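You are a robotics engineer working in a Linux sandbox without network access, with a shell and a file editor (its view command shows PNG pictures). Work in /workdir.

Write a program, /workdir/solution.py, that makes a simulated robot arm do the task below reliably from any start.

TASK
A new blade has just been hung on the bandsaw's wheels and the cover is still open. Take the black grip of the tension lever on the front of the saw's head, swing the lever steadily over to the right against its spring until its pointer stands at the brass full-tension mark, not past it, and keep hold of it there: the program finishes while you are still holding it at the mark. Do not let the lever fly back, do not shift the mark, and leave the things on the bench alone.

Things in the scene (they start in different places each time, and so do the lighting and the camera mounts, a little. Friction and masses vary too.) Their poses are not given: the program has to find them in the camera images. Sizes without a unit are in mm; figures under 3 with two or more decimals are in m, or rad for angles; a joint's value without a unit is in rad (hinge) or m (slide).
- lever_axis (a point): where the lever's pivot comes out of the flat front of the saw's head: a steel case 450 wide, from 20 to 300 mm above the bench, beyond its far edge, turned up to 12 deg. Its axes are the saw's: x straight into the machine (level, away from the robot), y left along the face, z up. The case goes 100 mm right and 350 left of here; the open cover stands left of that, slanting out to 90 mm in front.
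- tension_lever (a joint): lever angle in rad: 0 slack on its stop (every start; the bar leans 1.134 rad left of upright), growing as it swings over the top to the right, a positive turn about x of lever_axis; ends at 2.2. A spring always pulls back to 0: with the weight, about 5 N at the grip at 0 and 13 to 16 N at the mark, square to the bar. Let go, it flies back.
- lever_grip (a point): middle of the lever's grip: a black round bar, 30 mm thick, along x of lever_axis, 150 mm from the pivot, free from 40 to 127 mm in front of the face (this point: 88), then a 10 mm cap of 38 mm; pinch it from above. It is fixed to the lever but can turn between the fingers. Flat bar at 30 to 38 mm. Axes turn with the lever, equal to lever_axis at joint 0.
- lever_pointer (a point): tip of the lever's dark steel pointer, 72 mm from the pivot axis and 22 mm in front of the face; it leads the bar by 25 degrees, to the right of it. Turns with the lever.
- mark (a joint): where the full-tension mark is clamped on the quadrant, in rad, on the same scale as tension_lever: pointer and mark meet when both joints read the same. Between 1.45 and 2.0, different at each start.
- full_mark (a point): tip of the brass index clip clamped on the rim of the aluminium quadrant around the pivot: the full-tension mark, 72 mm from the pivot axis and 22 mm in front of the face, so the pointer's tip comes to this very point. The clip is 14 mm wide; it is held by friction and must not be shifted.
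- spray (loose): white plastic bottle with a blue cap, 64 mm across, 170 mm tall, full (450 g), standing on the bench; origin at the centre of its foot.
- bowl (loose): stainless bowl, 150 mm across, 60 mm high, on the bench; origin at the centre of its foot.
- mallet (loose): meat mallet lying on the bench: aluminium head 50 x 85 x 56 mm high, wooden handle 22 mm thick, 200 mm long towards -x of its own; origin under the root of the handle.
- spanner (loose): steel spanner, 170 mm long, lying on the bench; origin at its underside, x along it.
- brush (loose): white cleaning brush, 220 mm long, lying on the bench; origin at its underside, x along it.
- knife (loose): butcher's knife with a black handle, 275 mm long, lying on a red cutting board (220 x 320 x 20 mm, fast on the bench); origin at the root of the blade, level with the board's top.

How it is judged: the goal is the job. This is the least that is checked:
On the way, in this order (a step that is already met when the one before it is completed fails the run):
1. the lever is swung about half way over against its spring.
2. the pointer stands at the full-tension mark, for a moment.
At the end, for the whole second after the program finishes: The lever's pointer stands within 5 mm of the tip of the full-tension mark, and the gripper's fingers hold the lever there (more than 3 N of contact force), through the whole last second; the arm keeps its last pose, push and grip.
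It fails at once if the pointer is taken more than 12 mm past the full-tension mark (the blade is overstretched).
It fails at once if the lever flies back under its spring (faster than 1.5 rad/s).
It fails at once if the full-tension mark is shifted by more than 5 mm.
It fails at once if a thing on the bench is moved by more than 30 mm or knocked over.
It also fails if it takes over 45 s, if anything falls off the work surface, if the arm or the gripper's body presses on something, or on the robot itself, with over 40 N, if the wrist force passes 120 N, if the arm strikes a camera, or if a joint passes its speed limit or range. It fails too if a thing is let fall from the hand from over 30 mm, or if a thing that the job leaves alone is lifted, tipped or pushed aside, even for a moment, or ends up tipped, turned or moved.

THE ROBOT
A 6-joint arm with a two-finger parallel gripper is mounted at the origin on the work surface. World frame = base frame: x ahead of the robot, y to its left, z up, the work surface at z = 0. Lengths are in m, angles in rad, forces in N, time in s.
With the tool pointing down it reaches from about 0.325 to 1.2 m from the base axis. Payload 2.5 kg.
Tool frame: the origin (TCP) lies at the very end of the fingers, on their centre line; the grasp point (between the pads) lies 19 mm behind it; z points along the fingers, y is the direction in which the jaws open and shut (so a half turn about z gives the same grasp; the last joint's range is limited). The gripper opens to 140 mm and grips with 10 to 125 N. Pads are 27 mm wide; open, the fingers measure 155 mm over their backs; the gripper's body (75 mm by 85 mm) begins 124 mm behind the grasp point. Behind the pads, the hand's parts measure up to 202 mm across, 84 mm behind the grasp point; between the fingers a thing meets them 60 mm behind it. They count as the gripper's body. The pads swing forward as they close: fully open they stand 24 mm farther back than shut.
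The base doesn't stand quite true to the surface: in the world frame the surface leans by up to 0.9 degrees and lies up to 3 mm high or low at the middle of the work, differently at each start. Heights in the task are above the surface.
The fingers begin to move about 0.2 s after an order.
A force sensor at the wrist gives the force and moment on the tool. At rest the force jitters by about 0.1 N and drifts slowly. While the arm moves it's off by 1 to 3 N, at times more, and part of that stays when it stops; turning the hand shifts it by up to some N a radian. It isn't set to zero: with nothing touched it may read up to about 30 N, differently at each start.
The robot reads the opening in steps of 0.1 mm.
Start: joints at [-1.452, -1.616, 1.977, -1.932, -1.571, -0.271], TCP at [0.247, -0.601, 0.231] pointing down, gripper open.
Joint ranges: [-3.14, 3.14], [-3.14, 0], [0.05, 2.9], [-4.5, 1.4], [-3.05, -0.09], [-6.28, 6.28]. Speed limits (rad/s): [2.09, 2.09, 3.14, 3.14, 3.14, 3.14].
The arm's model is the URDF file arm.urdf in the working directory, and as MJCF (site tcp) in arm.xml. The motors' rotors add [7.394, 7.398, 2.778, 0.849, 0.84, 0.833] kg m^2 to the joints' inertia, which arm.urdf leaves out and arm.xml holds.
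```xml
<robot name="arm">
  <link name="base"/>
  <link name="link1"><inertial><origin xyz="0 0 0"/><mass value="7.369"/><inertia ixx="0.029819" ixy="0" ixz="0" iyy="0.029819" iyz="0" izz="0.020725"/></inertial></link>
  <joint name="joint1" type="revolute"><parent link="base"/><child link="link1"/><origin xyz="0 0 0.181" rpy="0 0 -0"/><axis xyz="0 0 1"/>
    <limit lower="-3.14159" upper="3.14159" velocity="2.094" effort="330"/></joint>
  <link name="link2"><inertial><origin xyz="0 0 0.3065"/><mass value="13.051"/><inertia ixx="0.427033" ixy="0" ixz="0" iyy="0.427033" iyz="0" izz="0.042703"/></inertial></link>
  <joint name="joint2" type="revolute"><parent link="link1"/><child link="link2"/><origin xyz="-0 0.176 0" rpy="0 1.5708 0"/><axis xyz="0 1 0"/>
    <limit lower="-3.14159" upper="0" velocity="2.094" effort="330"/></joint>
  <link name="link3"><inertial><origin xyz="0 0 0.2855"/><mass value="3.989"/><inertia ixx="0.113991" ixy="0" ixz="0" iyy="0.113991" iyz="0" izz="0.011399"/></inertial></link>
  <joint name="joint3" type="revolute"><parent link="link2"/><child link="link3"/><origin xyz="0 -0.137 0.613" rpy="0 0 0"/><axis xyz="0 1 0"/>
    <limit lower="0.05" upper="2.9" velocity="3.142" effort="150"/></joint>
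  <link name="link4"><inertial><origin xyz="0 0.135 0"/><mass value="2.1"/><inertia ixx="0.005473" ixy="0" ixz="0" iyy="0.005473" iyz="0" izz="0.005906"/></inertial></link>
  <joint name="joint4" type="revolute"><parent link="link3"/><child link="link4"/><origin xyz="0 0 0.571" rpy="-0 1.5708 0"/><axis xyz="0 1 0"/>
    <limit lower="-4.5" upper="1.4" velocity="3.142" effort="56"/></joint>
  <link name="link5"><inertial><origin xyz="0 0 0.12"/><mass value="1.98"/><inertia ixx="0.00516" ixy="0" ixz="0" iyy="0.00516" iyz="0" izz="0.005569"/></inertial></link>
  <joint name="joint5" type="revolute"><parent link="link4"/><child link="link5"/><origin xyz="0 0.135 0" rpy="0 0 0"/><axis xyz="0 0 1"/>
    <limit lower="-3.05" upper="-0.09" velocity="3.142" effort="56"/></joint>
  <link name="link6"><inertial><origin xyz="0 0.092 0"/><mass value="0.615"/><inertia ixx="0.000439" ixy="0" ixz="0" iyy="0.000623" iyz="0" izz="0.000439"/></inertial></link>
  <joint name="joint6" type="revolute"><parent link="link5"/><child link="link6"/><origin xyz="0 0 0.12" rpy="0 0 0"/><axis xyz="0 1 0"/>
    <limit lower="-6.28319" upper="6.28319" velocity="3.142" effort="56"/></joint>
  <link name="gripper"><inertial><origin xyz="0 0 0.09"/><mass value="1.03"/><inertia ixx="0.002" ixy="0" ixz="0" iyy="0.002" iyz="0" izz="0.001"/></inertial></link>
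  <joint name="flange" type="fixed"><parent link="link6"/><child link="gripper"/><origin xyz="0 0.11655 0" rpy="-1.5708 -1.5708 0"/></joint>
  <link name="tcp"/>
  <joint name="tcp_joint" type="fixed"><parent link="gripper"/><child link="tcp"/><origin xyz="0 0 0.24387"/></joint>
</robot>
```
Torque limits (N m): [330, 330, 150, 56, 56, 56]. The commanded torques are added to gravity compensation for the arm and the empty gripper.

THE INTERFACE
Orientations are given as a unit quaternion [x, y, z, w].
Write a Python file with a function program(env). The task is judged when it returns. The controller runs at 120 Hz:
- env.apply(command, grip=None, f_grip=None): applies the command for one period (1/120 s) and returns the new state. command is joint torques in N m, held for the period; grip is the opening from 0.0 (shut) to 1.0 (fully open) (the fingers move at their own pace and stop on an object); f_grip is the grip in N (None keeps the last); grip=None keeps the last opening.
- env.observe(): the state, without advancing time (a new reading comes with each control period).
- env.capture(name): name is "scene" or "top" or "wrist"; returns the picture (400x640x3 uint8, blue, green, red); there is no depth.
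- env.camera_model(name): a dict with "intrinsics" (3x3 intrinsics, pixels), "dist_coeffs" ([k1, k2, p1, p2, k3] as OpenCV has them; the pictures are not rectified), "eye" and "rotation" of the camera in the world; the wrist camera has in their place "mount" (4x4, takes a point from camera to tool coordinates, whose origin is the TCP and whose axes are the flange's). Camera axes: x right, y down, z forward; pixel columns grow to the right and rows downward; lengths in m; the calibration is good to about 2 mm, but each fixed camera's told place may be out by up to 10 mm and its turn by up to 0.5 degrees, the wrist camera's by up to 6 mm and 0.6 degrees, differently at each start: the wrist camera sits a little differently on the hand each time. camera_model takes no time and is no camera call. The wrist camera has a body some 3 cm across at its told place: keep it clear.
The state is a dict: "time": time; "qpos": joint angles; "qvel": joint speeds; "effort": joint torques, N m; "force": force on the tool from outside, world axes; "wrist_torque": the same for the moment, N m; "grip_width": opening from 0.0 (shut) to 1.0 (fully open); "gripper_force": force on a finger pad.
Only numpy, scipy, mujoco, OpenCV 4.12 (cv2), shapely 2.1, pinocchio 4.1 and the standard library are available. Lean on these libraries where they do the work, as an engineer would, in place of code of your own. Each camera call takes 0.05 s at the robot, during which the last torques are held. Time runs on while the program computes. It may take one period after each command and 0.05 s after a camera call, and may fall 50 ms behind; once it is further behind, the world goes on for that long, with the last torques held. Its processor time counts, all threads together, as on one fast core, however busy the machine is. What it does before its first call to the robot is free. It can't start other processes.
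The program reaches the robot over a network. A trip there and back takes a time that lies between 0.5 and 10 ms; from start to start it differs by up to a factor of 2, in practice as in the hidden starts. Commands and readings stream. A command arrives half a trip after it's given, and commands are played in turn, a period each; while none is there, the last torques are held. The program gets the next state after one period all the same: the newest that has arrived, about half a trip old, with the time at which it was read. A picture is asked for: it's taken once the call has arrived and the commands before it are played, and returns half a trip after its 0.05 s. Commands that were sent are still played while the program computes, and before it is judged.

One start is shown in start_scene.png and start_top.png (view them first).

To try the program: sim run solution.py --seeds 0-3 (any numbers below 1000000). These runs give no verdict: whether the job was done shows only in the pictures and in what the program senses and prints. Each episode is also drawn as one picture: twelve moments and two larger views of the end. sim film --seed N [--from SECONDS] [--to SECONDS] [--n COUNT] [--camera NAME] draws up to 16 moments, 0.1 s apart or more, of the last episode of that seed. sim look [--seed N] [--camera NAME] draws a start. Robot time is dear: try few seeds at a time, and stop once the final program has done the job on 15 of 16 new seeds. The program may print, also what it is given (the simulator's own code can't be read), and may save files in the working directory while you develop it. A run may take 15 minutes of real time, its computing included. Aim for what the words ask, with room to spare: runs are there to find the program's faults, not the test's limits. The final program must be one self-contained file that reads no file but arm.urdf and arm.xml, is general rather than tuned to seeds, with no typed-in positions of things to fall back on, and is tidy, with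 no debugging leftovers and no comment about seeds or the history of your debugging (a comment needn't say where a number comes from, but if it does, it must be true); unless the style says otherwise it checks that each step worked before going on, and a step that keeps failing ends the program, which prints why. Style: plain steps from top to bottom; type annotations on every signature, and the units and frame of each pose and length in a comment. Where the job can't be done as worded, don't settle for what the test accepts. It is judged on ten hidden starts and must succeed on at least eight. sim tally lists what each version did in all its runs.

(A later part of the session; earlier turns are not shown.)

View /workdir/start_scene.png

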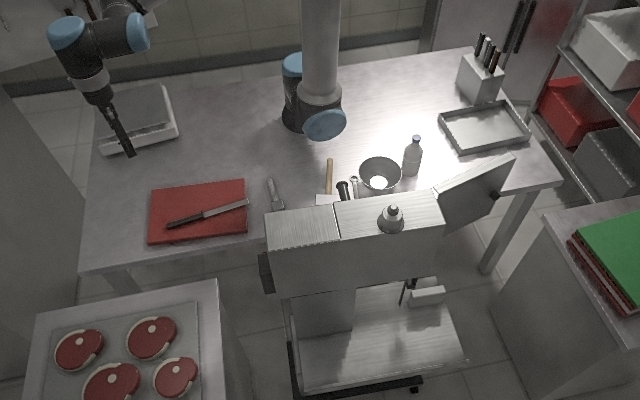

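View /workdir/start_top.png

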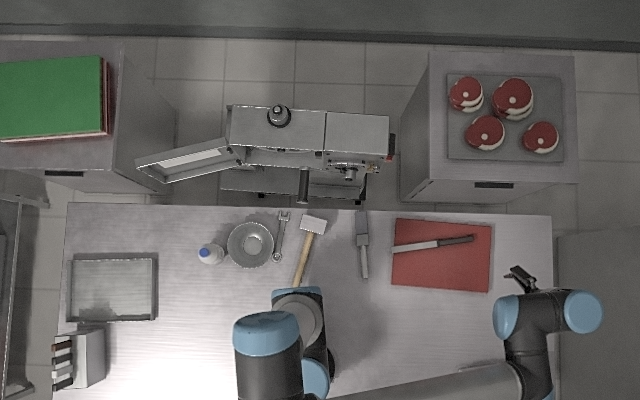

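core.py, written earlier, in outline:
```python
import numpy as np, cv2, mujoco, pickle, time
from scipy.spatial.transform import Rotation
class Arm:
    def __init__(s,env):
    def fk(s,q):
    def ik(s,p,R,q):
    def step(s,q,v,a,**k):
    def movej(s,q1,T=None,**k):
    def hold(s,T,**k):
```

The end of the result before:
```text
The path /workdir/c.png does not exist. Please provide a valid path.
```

```bash
cd /workdir; cat > ba.py <<'E'
from core import *
import glob
from scipy.optimize import least_squares
np.set_printoptions(precision=4,suppress=True,linewidth=150)
O=[pickle.load(open(f,'rb')) for f in sorted(glob.glob('data/p_*'))]
class E:
    def observe(s):return {'qpos':np.zeros(6)}
arm=Arm(E())
def T(v):
    M=np.eye(4);M[:3,:3]=Rotation.from_rotvec(v[3:]).as_matrix();M[:3,3]=v[:3];return M
def tool(q):
    p,R,_=arm.fk(q);M=np.eye(4);M[:3,:3]=R;M[:3,3]=p;return M
W=O[0]['cams']['wrist'];K=W['intrinsics'];D=W['dist_coeffs']
def proj(C,P):
    Ci=np.linalg.inv(C);return cv2.projectPoints(np.array(P,float).reshape(-1,3)@Ci[:3,:3].T+Ci[:3,3],np.zeros(3),np.zeros(3),K,D)[0][:,0]
if __name__=='__main__':
  names='hub BR BL TR TL QL QM QR grip wheel'.split()
  lab={0:dict(hub=(221,179),BL=(276,185),TL=(253,284),QL=(256,230),QM=(178,222),grip=(332,155),wheel=(364,252)),
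  1:dict(hub=(198,109),BR=(151,96),BL=(268,113),TR=(67.5,225),TL=(241,244),QL=(247,173),QM=(143.5,173),QR=(121,122.5),grip=(337,85),wheel=(372,195)),
  2:dict(hub=(265,111),TR=(119,181),BR=(190,71),QM=(204,156),QL=(296,190),QR=(177,90),TL=(288,258),grip=(424,147),wheel=(373,243)),
  3:dict(hub=(164,161),TL=(199,270),grip=(238,110),wheel=(337,202))}
  C=[tool(v[0])@W['mount'] for v in O[0]['views']]
  for n in names:
    r=least_squares(lambda p:np.concatenate([proj(C[i],p)[0]-l[n] for i,l in lab.items() if n in l]),[.6,0,.2]);print(n,r.x,np.abs(r.fun).max())
  L=O[0]['log'];print(np.c_[L[:,0],(L[:,1:7]-L[:,19:25])*1e3,L[:,37:43],L[:,43:46]][::30].round(2))
E
python3 ba.py
```

```text
hub [ 0.5464 -0.0705  0.1297] 1.290713015341396
BR [ 0.587  -0.1705  0.0304] 0.9128789493125709
BL [ 0.6086 -0.0092  0.0422] 0.10514439681674048
TR [ 0.5739 -0.1617  0.2707] 0.23135195217264481
TL [ 0.6002 -0.0104  0.2725] 0.9075066884572891
QL [ 0.5808 -0.0144  0.1973] 1.8691912931631691
QM [ 0.568  -0.1109  0.2087] 3.4876172935156546
QR [ 0.5604 -0.1614  0.1332] 0.5843146243532971
grip [0.4815 0.076  0.1962] 2.93533887009508
wheel [0.6474 0.127  0.1642] 0.7894410694037219
[[  0.12   0.04  -0.01   0.03   0.02  -0.05   0.01   0.     0.     0.     0.     0.     0.    -0.42  -2.96 -11.87]
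 [  0.38   0.03   0.2    0.72  -0.89   0.07   0.     0.02  -0.1   -0.15   0.03  -0.01  -0.    -0.71  -2.73 -14.41]
 [  0.62  -0.01   0.96   3.26  -3.81  -0.09   0.02   0.08  -0.09  -0.19   0.08   0.01   0.    -0.91  -2.44 -12.43]
 [  0.88  -0.02   0.76   2.82  -3.23   0.04   0.01   0.     0.21  -0.01   0.16   0.    -0.     1.02  -3.42 -10.31]
 [  1.12  -0.05   0.     0.11  -0.57  -0.     0.04  -0.08   0.11  -0.08   0.16   0.01  -0.    -0.32  -3.01 -11.09]
 [  1.38  -0.13   0.09   0.08  -0.44  -0.1   -0.54  -0.01  -0.41  -0.38   0.1   -0.     0.02  -0.68  -3.89 -13.09]
 [  1.62  -1.29   0.85  -0.45  -0.06  -0.2   -3.69   0.28  -0.35  -0.09   0.01  -0.     0.09  -0.59  -4.34 -13.98]
 [  1.88  -2.72   1.65  -1.28   0.47  -0.45  -7.76   0.59  -0.34   0.09  -0.03  -0.     0.21  -1.    -4.76 -11.96]
 [  2.12  -4.13   2.42  -1.97   0.8   -0.64 -11.69   1.09  -0.45   0.22  -0.05   0.01   0.39  -1.03  -3.84 -12.86]
 [  2.38  -5.03   3.07  -2.39   1.06  -0.79 -14.69   1.66  -0.58   0.36  -0.05  -0.     0.57  -1.31  -4.07 -12.12]
 [  2.62  -5.56   3.25  -2.72   1.2   -0.72 -16.1    2.17  -0.74   0.42  -0.06   0.02   0.73  -0.16  -3.48 -10.99]
 [  2.88  -5.26   3.08  -2.6    1.    -0.72 -15.49   2.42  -0.9    0.43  -0.08   0.03   0.8   -1.04  -2.25 -12.46]
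 [  3.12  -4.46   2.53  -2.12   0.98  -0.59 -13.21   2.39  -0.9    0.38  -0.08   0.05   0.78  -0.47  -2.88 -11.97]
 [  3.38  -3.15   1.71  -1.44   0.75  -0.37  -9.4    2.03  -0.73   0.31  -0.07   0.05   0.65  -1.64  -2.87 -10.69]
 [  3.62  -1.65   0.83  -0.66   0.47  -0.29  -5.12   1.47  -0.6    0.25  -0.04   0.04   0.49  -1.28  -3.8  -12.23]
 [  3.88  -0.55   0.2   -0.25   0.19  -0.06  -1.8    0.91  -0.39   0.2   -0.02   0.03   0.3   -1.23  -2.61 -11.79]
 [  4.12  -0.21   0.1   -0.11  -0.02  -0.07  -0.76   0.5   -0.29   0.17  -0.     0.01   0.14  -0.96  -3.39 -11.58]
 [  4.38  -0.13   0.1   -0.09   0.08  -0.03  -0.32   0.17  -0.06   0.06  -0.    -0.     0.03  -0.89  -3.19 -11.94]
 [  4.68   0.04   0.06  -0.91   1.86  -0.51  -0.12  -0.14   0.15   0.19  -0.04  -0.01  -0.01  -1.23  -3.5  -10.82]
 [  4.93   0.5    0.03  -2.99   5.9   -1.53  -0.26  -0.11  -0.     0.12  -0.12   0.02   0.    -1.47  -3.21 -12.1 ]
 [  5.18   0.35   0.14  -2.15   4.51  -1.15  -0.19  -0.09  -0.16  -0.01  -0.2    0.05   0.01  -0.84  -3.55 -13.28]
 [  5.43  -0.02   0.05   0.02   0.38  -0.02  -0.08  -0.16   0.01   0.12  -0.21   0.05   0.    -1.06  -2.95 -12.11]
 [  5.68   0.05  -0.08  -0.16   0.68  -0.15   0.03  -0.1    0.02   0.26  -0.14   0.04   0.    -0.88  -3.31 -11.88]
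 [  5.99   0.03   0.06  -0.32   0.31  -0.15   0.     0.04  -0.11   0.07  -0.04   0.01  -0.    -1.3   -2.76 -12.32]
 [  6.24   3.2   -1.14   1.47  -3.79  -2.     7.76  -0.69   0.38  -0.23   0.07   0.05  -0.16  -1.62  -2.56 -11.86]
 [  6.49   5.01  -1.88   2.32  -5.9   -3.03  11.88  -0.87   0.21  -0.13   0.15   0.09  -0.28   0.05  -3.21 -12.12]
 [  6.74   2.24  -0.77   0.99  -2.68  -1.61   5.5   -1.11  -0.01  -0.1    0.2    0.13  -0.36   0.34  -4.35 -11.94]
 [  6.99  -0.04   0.25  -0.08  -0.11  -0.13   0.12  -1.3    0.35  -0.14   0.2    0.1   -0.36  -0.86  -3.25 -11.93]
 [  7.24   0.4   -0.07   0.13  -0.57  -0.35   1.15  -0.73   0.35  -0.12   0.09   0.04  -0.16  -0.69  -3.48 -11.82]
 [  7.55  -0.65  -0.12   0.2    0.21   0.58  -1.01  -0.24   0.18   0.11   0.02   0.     0.01  -0.63  -4.56 -11.57]
 [  7.8   -5.37  -0.39  -0.16   2.54   4.06 -10.01   1.02   0.15   0.13  -0.06  -0.09   0.23  -1.43  -4.85 -11.6 ]
 [  8.05  -8.15  -0.58  -0.25   3.93   6.24 -15.23   2.25   0.37   0.03  -0.15  -0.23   0.49  -0.68  -3.01 -11.4 ]
 [  8.3   -6.99  -0.63  -0.14   3.49   5.49 -13.07   3.36   0.37   0.03  -0.2   -0.33   0.69  -1.11  -1.87 -12.18]
 [  8.55  -2.92  -0.26   0.     1.46   2.46  -5.57   3.16   0.26   0.05  -0.18  -0.29   0.65  -0.56  -1.7  -12.39]
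 [  8.8   -0.49  -0.05   0.     0.36   0.64  -1.1    2.18   0.18   0.04  -0.12  -0.18   0.44  -0.88  -3.4  -11.97]
 [  9.05  -0.56  -0.05  -0.04   0.29   0.62  -1.22   0.83   0.01  -0.02  -0.05  -0.06   0.16  -0.8   -3.4  -12.75]
 [  9.36   0.13  -0.43   0.77  -1.11  -0.25   0.57   0.02   0.5    0.01   0.07  -0.01   0.    -1.83  -2.71 -12.  ]
 [  9.61   1.86  -3.48   4.63  -7.63  -1.82   5.25  -0.34   0.77  -0.24   0.18   0.03  -0.1   -1.3   -3.72 -12.71]
 [  9.86   1.79  -3.32   4.38  -7.24  -1.77   5.11  -0.33   0.49  -0.25   0.27   0.06  -0.16   0.21  -3.33 -12.15]
 [ 10.11   0.27  -0.49   0.65  -1.54  -0.41   1.07  -0.31   0.45  -0.33   0.29   0.07  -0.18  -0.06  -3.86 -12.26]
 [ 10.36   0.03  -0.14   0.22  -0.94  -0.17   0.58  -0.53   0.96  -0.44   0.23   0.05  -0.15  -0.49  -3.45 -12.31]
 [ 10.61   0.14  -0.18   0.38  -0.54  -0.2    0.44  -0.16   0.34  -0.17   0.07   0.02  -0.04  -0.73  -3.44 -11.88]]
```

```bash
cd /workdir; cat > ba2.py <<'E'
from ba import *
names='hub BR BL TR TL QL QM QR wheel'.split()
P0=np.array([[0.5464,-0.0705,0.1297],[0.587,-0.1705,0.0304],[0.6086,-0.0092,0.0422],[0.5739,-0.1617,0.2707],[0.6002,-0.0104,0.2725],[0.5808,-0.0144,0.1973],[0.568,-0.1109,0.2087],[0.5604,-0.1614,0.1332],[0.6474,0.127,0.1642]])
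rad=np.array([10,4.5,4.5,4.5,4.5,4,4,4,10])*1e-3
S0=np.array([.595,-.079,.13,0,0,-.16]);L=(P0-S0[:3])@T(S0)[:3,:3]
def find(img,C,S,p,r,search):
    g=np.log(cv2.cvtColor(img,cv2.COLOR_BGR2GRAY).astype(np.float32)+5)
    s=.0005;h=int(r*1.6/s);n=h+int(search/s)
    a=np.arange(-n,n+1)*s;Y,Z=np.meshgrid(a,a);P=p+np.stack([0*Y,Y,Z],-1).reshape(-1,3)
    uv=proj(C,P@S[:3,:3].T+S[:3,3]).reshape(2*n+1,2*n+1,2).astype(np.float32)
    pa=cv2.remap(g,uv,None,cv2.INTER_CUBIC)
    b=np.arange(-h,h+1)*s;t=np.clip((np.hypot(*np.meshgrid(b,b))-r)/.002,-.5,.5).astype(np.float32)
    R=cv2.matchTemplate(pa,t,cv2.TM_CCOEFF_NORMED);_,m,_,(i,j)=cv2.minMaxLoc(R)
    return uv[j+h,i+h],m,cv2.resize(cv2.normalize(pa,None,0,255,cv2.NORM_MINMAX).astype(np.uint8),(100,100))
# seed 1 start from labels
lab={0:(929-640,145),1:(882,None)}
lab1={1:{0:(289,145),3:(214,275),4:(360,260),2:(347,128),8:(471,179),6:(260,214)},2:{0:(323,177),3:(231,279),4:(375,302),1:(258,155),2:(358,177),8:(451,257)}}
C1=[tool(v[0])@W['mount'] for v in O[1]['views']]
r=least_squares(lambda s:np.concatenate([proj(C1[i],T(s)[:3,:3]@L[k]+s[:3])[0]-uv for i,l in lab1.items() for k,uv in l.items()]),[.63,.04,.13,0,0,.17]);print(r.x,r.fun.round(1))
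S=np.array([S0,r.x]);M=np.zeros((2,6))
TT=[[tool(v[0]) for v in o['views']] for o in O]
for it,search in enumerate((.008,.005,.004)):
    obs=[];pics=[]
    for e,o in enumerate(O):
        for i,v in enumerate(o['views']):
            row=[]
            for k in range(9):
                uv,m,pa=find(v[1],TT[e][i]@W['mount']@T(M[e]),T(S[e]),L[k],rad[k],search)
                cv2.putText(pa,'%.2f'%m,(0,10),0,.4,255);row.append(pa)
                if m>.65:obs.append((e,i,k,uv))
            pics.append(np.hstack(row))
    def res(x):
        S=x[:12].reshape(2,6);M=x[12:24].reshape(2,6);L=x[24:].reshape(9,3)
        r=[proj(TT[e][i]@W['mount']@T(M[e]),T(S[e])[:3,:3]@L[k]+S[e,:3])[0]-uv for e,i,k,uv in obs]
        g=[L[0,1],L[0,2],*(L[1:5,0]+.0015),L[3,2]-L[4,2],L[1,2]-L[2,2],L[1,1]-L[3,1],L[2,1]-L[4,1]]
        return np.r_[np.ravel(r),np.array(g)*2e3,(M/([.004]*3+[.006]*3)).ravel()*.3]
    r=least_squares(res,np.r_[S.ravel(),M.ravel(),L.ravel()],loss='soft_l1',f_scale=.4,x_scale='jac');x=r.x
    S=x[:12].reshape(2,6);M=x[12:24].reshape(2,6);L=x[24:].reshape(9,3)
    print(len(obs),np.median(np.abs(r.fun[:2*len(obs)])),np.sort(np.abs(r.fun))[-8:])
print(S,M,sep='\n');[print(n,(l*1e3).round(1),np.hypot(*l[1:]).round(4),np.arctan2(-l[1],l[2]).round(3)) for n,l in zip(names,L)]
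cv2.imwrite('z.png',np.vstack(pics));pickle.dump((S,M,L),open('data/ba.pk','wb'))
# orthophotos
rows=[]
for e,o in enumerate(O):
    row=[]
    for i in (1,2,3):
        a=np.arange(600)*.0004;Y,Z=np.meshgrid(.12-a,.13-a[:450]);P=np.stack([0*Y-.022,Y,Z],-1).reshape(-1,3)
        uv=proj(TT[e][i]@W['mount']@T(M[e]),P@T(S[e])[:3,:3].T+S[e,:3]).reshape(450,600,2).astype(np.float32)
        im=cv2.remap(o['views'][i][1],uv,None,cv2.INTER_CUBIC);c=(300,325);cv2.circle(im,c,180,(0,255,0));cv2.circle(im,c,2,(0,255,0))
        cv2.line(im,c,(int(300-220*np.sin(.698)),int(325-220*np.cos(.698))),(0,0,255));row.append(im)
    rows.append(np.vstack(row))
cv2.imwrite('c.png',np.hstack(rows))
E
python3 ba2.py
```

View /workdir/z.png

View /workdir/c.png

```text
[ 0.6468  0.0353  0.129  -0.0062  0.0057  0.1988] [ 0.6  1.   0.5 -0.8  0.4  0.1  1.4 -0.1  2.6  1.3  1.1  0.7 -1.  -0.6 -0.5 -0.8 -0.7 -0.5 -4.2 -2.  -2.2 -0.9  2.1  0.1]
50 0.12856581385764798 [0.4606 0.519  0.6018 0.6447 0.6806 0.7016 1.7136 2.0508]
53 0.13926692358487003 [0.5274 0.5454 0.6302 0.7033 0.7089 0.765  1.8188 2.1034]
52 0.14916873658120267 [0.5672 0.6046 0.6138 0.6169 0.7131 0.8479 1.9446 2.2429]
[[ 0.5888 -0.0802  0.1323  0.0148  0.0034 -0.1647]
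 [ 0.639   0.0383  0.1301  0.0047  0.016   0.1758]]
[[-0.001  -0.0035 -0.0034 -0.0006 -0.0017 -0.0005]
 [ 0.0019 -0.0031 -0.0011  0.0017  0.0055  0.0083]]
hub [-52.7  -0.   -0. ] 0.0 1.658
BR [ -1.5 -85.7 -82. ] 0.1187 2.334
BL [ -1.5  69.  -82. ] 0.1072 -2.442
TR [ -1.5 -85.8 136.7] 0.1614 0.561
TL [ -1.5  69.  136.7] 0.1531 -0.468
QL [-19.   61.7  57.7] 0.0845 -0.819
QM [-18.  -37.5  76.2] 0.0849 0.458
QR [-17.7 -87.3   2. ] 0.0873 1.547
wheel [-7846187.4 24902035.  -6339032.3] 25696.1997 -1.82
```

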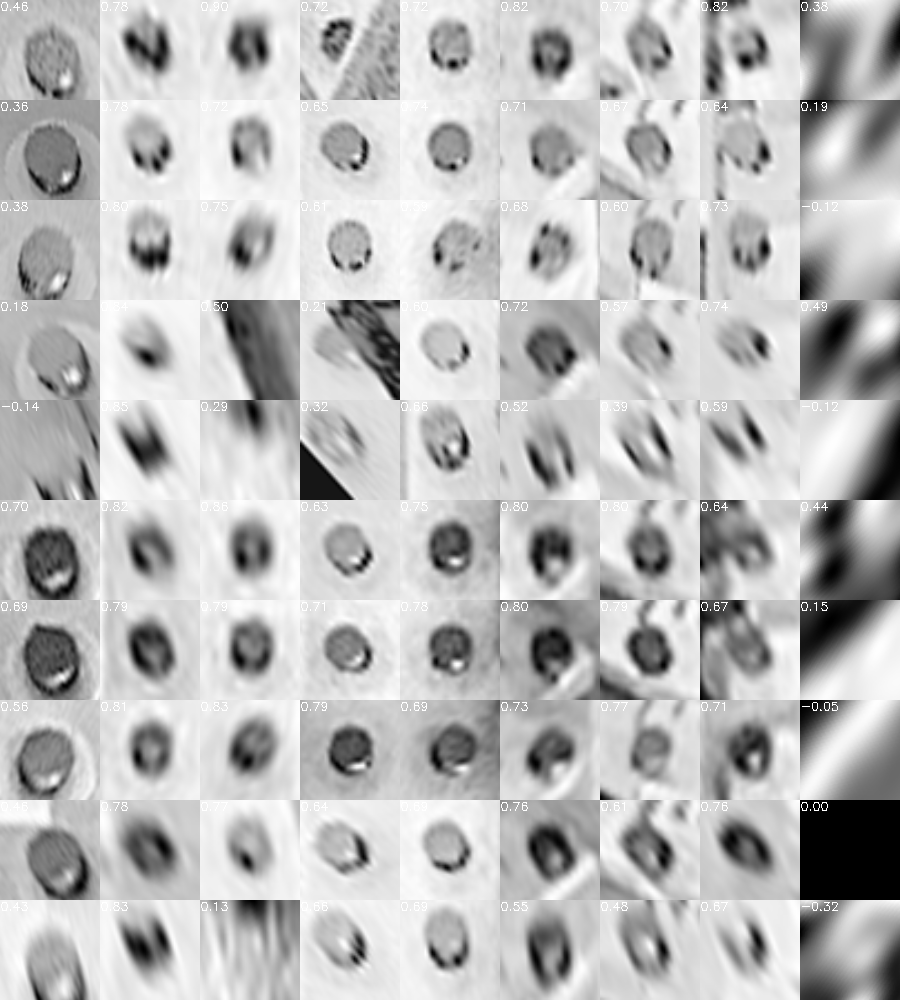

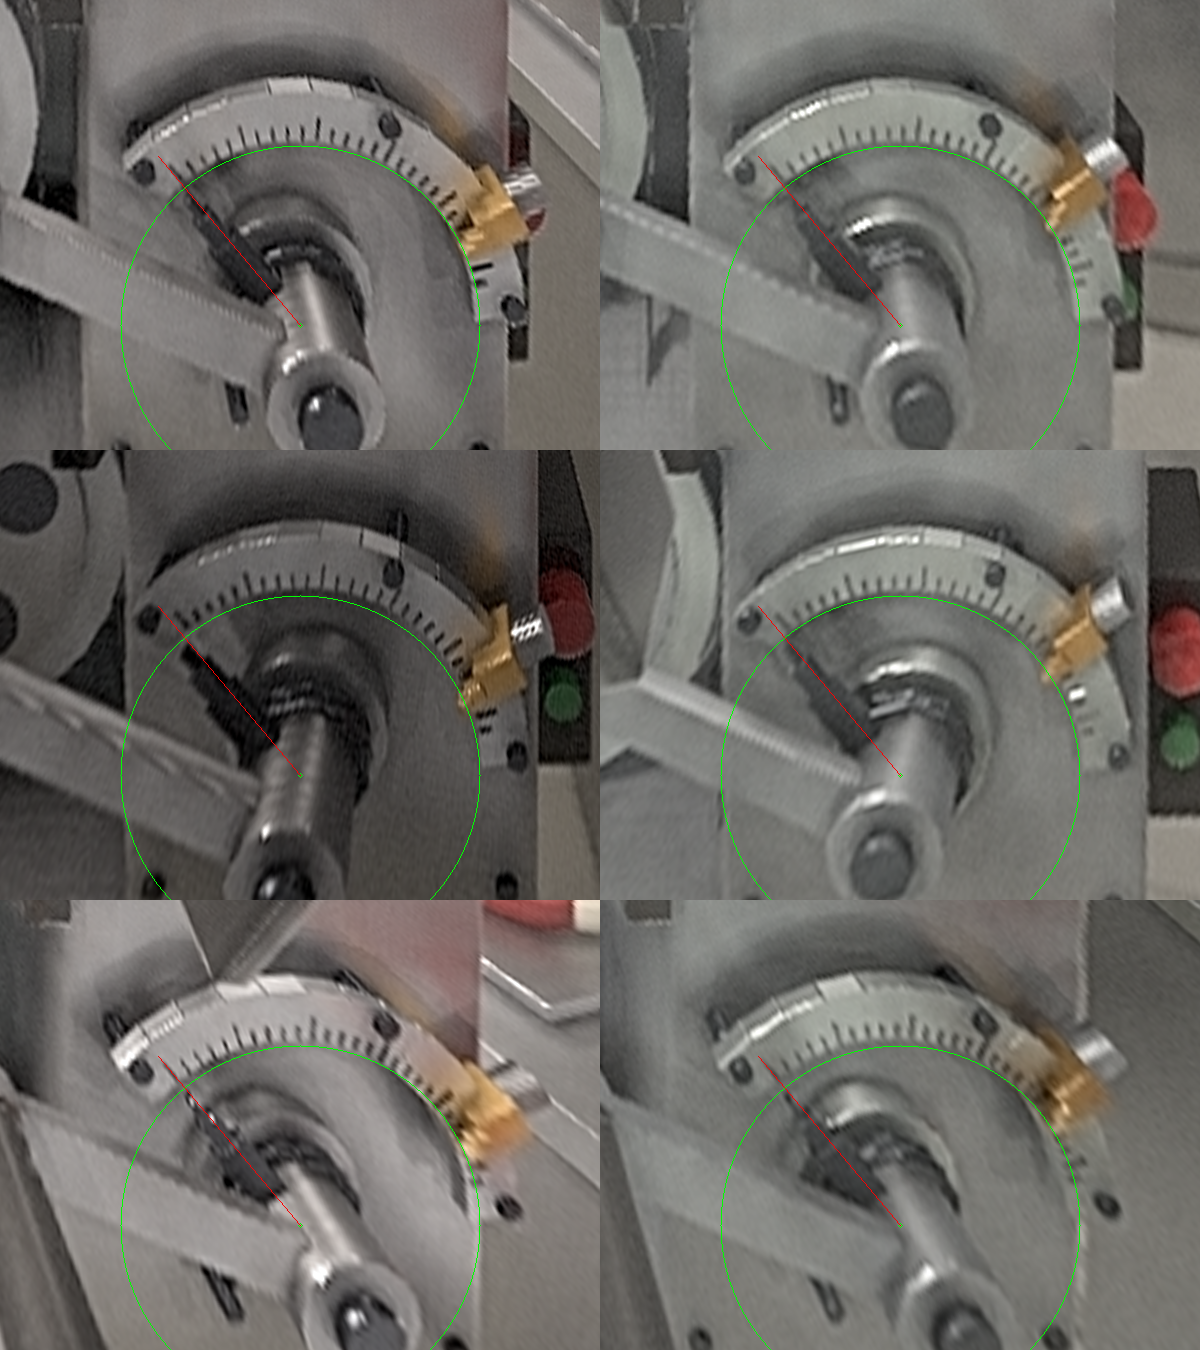

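```bash
cd /workdir; mkdir -p tops; for s in $(seq 10 33); do f=$(sim look --seed $s --camera top | awk '{print $2}'); cp $f tops/$s.png; done
cat > top_t.py <<'E'
from ba import *
for o in O: print(o['cams']['top'])
cam=O[1]['cams']['top']
def ortho(img,cam,yaw,z,xs,ys):
    X,Y=np.meshgrid(xs,ys,indexing='ij');P=np.stack([X,Y,0*X+z],-1)@Rotation.from_euler('z',yaw).as_matrix().T
    c=(P-cam['eye'])@Rotation.from_quat(cam['rotation']).as_matrix();n=c[...,:2]/c[...,2:];n*=1+cam['dist_coeffs'][0]*(n**2).sum(-1,keepdims=True)
    K=cam['intrinsics'];return cv2.remap(img,(n*K[0,0]+K[:2,2]).astype(np.float32),None,cv2.INTER_LINEAR),n*K[0,0]+K[:2,2]
def coarse(img,cam):
    g=np.log(cv2.cvtColor(img,cv2.COLOR_BGR2GRAY).astype(np.float32)+10);c=.003
    xs=np.arange(.25,1.1,c);ys=np.arange(-.6,.8,c);best=[]
    def box(m,x0,x1,y0,y1):
        i0,i1,j0,j1=[int(round(v/c)) for v in(x0,x1,y0,y1)]
        return np.roll(cv2.blur(m,(j1-j0+1,i1-i0+1),anchor=(0,0)),(-i0,-j0),(0,1))
    for yaw in np.radians(np.arange(-14,14.1,1.)):
        t=ortho(g,cam,yaw,.3,xs,ys)[0];gx,gy=[cv2.dilate(np.tanh(np.abs(d)/.06),np.ones((2,2))) for d in np.gradient(t)]
        s=box(gx,0,0,-.1,.35)+box(gx,.11,.11,-.1,.35)+sum(box(gy,0,.11,y,y) for y in(-.1,.085,.35))*.67
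        t=ortho(g,cam,yaw,.193,xs,ys)[0];b=lambda y,w:box(t,-.125,-.045,.136+y-w,.136+y+w)
        d=np.minimum(b(-.022,.003),b(.022,.003))-b(0,.009);s=s+np.tanh(d/.3)
        i,j=np.unravel_index(s.argmax(),s.shape);s2=s.copy();s2[max(i-7,0):i+8,max(j-7,0):j+8]=0
        best.append((s[i,j],yaw,xs[i],ys[j],s2.max(),d[i,j]))
    return max(best),max(b[4] for b in best)
ims=[]
for img,cm in [(o['top'],o['cams']['top']) for o in O]+[(cv2.imread(f),cam) for f in sorted(glob.glob('tops/*'))]:
    t=time.process_time();b,s2=coarse(img,cm);print(np.array(b),s2,Rotation.from_euler('z',b[1]).apply([b[2],b[3],0]),round(time.process_time()-t,2))
    im=img.copy()
    for z,xs,ys in((.3,[0,.11],[-.1,.35]),(.193,[-.137,-.04],[.121,.151])):
        uv=ortho(img,cm,b[1],z,b[2]+np.array(xs),b[3]+np.array(ys))[1].reshape(4,2)
        for p in uv:cv2.circle(im,tuple(p.round().astype(int)),1,(0,255,0),-1)
    ims.append(im[70:240,130:450])
ims+=[ims[0]*0]*2;cv2.imwrite('z.png',np.vstack([np.hstack(ims[i:i+4]) for i in range(0,28,4)]))
E
python3 top_t.py
```

View /workdir/z.png

View /workdir/pics/film_5_1.png

```text
{'intrinsics': array([[518.7194,   0.    , 327.4573],
       [  0.    , 518.7194, 204.3869],
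       [  0.    ,   0.    ,   1.    ]]), 'dist_coeffs': array([-0.0425,  0.    ,  0.    ,  0.    ,  0.    ]), 'eye': array([ 0.3017, -0.0821,  1.7212]), 'rotation': array([-0.7055,  0.7057, -0.0327,  0.0563])}
{'intrinsics': array([[518.7194,   0.    , 327.4573],
       [  0.    , 518.7194, 204.3869],
       [  0.    ,   0.    ,   1.    ]]), 'dist_coeffs': array([-0.0425,  0.    ,  0.    ,  0.    ,  0.    ]), 'eye': array([ 0.3262, -0.0322,  1.7191]), 'rotation': array([ 0.7114, -0.7005,  0.0454, -0.0349])}
[ 4.7247 -0.1571  0.604   0.012   4.0634  0.5008] 4.0633802 [ 0.5984 -0.0826  0.    ] 0.48
[ 4.7744  0.1745  0.634  -0.063   3.8002  0.3375] 3.8002295 [0.6353 0.0481 0.    ] 0.46
[ 4.3684 -0.0873  0.652  -0.057   3.1692  0.3022] 3.2659223 [ 0.6446 -0.1136  0.    ] 0.47
[ 4.6663 -0.1745  0.589   0.042   3.6739  0.686 ] 3.699913 [ 0.5873 -0.0609  0.    ] 0.48
[ 4.633  -0.1396  0.592   0.114   3.8838  0.2544] 3.891666 [0.6021 0.0305 0.    ] 0.46
[ 4.8479 -0.0698  0.646   0.06    3.9615  0.5924] 3.9615345 [0.6486 0.0148 0.    ] 0.47
[ 4.0046  0.1396  0.628  -0.171   3.3849  0.0732] 3.545317 [ 0.6457 -0.0819  0.    ] 0.49
[ 3.9757 -0.1396  0.598   0.102   3.532   0.1137] 3.6760764 [0.6064 0.0178 0.    ] 0.45
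[ 4.7946 -0.0524  0.619  -0.042   3.9368  0.6087] 3.9893887 [ 0.616  -0.0743  0.    ] 0.48
[ 4.5171 -0.0524  0.646  -0.072   3.8906  0.3091] 3.8905795 [ 0.6413 -0.1057  0.    ] 0.47
[ 4.592  -0.1396  0.598   0.084   3.4378  0.2587] 3.437804 [ 0.6039 -0.      0.    ] 0.48
[ 4.2593 -0.1396  0.58    0.126   3.4415  0.1527] 3.6704755 [0.5919 0.0441 0.    ] 0.47
[ 4.4625  0.      0.595  -0.057   3.5845  0.4221] 3.670887 [ 0.595 -0.057  0.   ] 0.48
[ 4.8325 -0.1745  0.637   0.093   3.6012  0.5585] 3.6764781 [ 0.6435 -0.019   0.    ] 0.48
[ 4.8858  0.0698  0.625  -0.141   3.9666  0.6672] 4.002065 [ 0.6333 -0.0971  0.    ] 0.47
[ 4.6982 -0.1396  0.622   0.045   3.7434  0.4809] 3.8716574 [ 0.6222 -0.042   0.    ] 0.48
[ 4.6425  0.0175  0.601  -0.069   3.677   0.2529] 3.8321776 [ 0.6021 -0.0585  0.    ] 0.47
[ 4.5693  0.0175  0.607  -0.135   3.5771  0.2537] 3.5884109 [ 0.6093 -0.1244  0.    ] 0.45
[ 4.6723  0.1222  0.61   -0.18    3.5948  0.4258] 3.7514884 [ 0.6274 -0.1043  0.    ] 0.44
[ 4.6483 -0.0873  0.649  -0.036   3.8485  0.7614] 3.862642 [ 0.6434 -0.0924  0.    ] 0.46
[ 4.4218 -0.1396  0.616   0.117   3.3418  0.391 ] 3.6345823 [0.6263 0.0301 0.    ] 0.47
[ 4.961  -0.0524  0.571  -0.018   4.0258  0.7638] 4.057078 [ 0.5693 -0.0479  0.    ] 0.45
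[ 4.9071  0.0698  0.61   -0.114   4.1558  0.4886] 4.1557665 [ 0.6165 -0.0712  0.    ] 0.41
[ 4.7671  0.0524  0.637  -0.159   3.6771  0.5528] 3.6771274 [ 0.6444 -0.1254  0.    ] 0.44
[ 4.9829 -0.0524  0.595  -0.018   4.1736  0.9384] 4.1811023 [ 0.5932 -0.0491  0.    ] 0.45
[ 4.3823 -0.1047  0.625   0.018   3.4381  0.2056] 3.5577064 [ 0.6235 -0.0474  0.    ] 0.48
```

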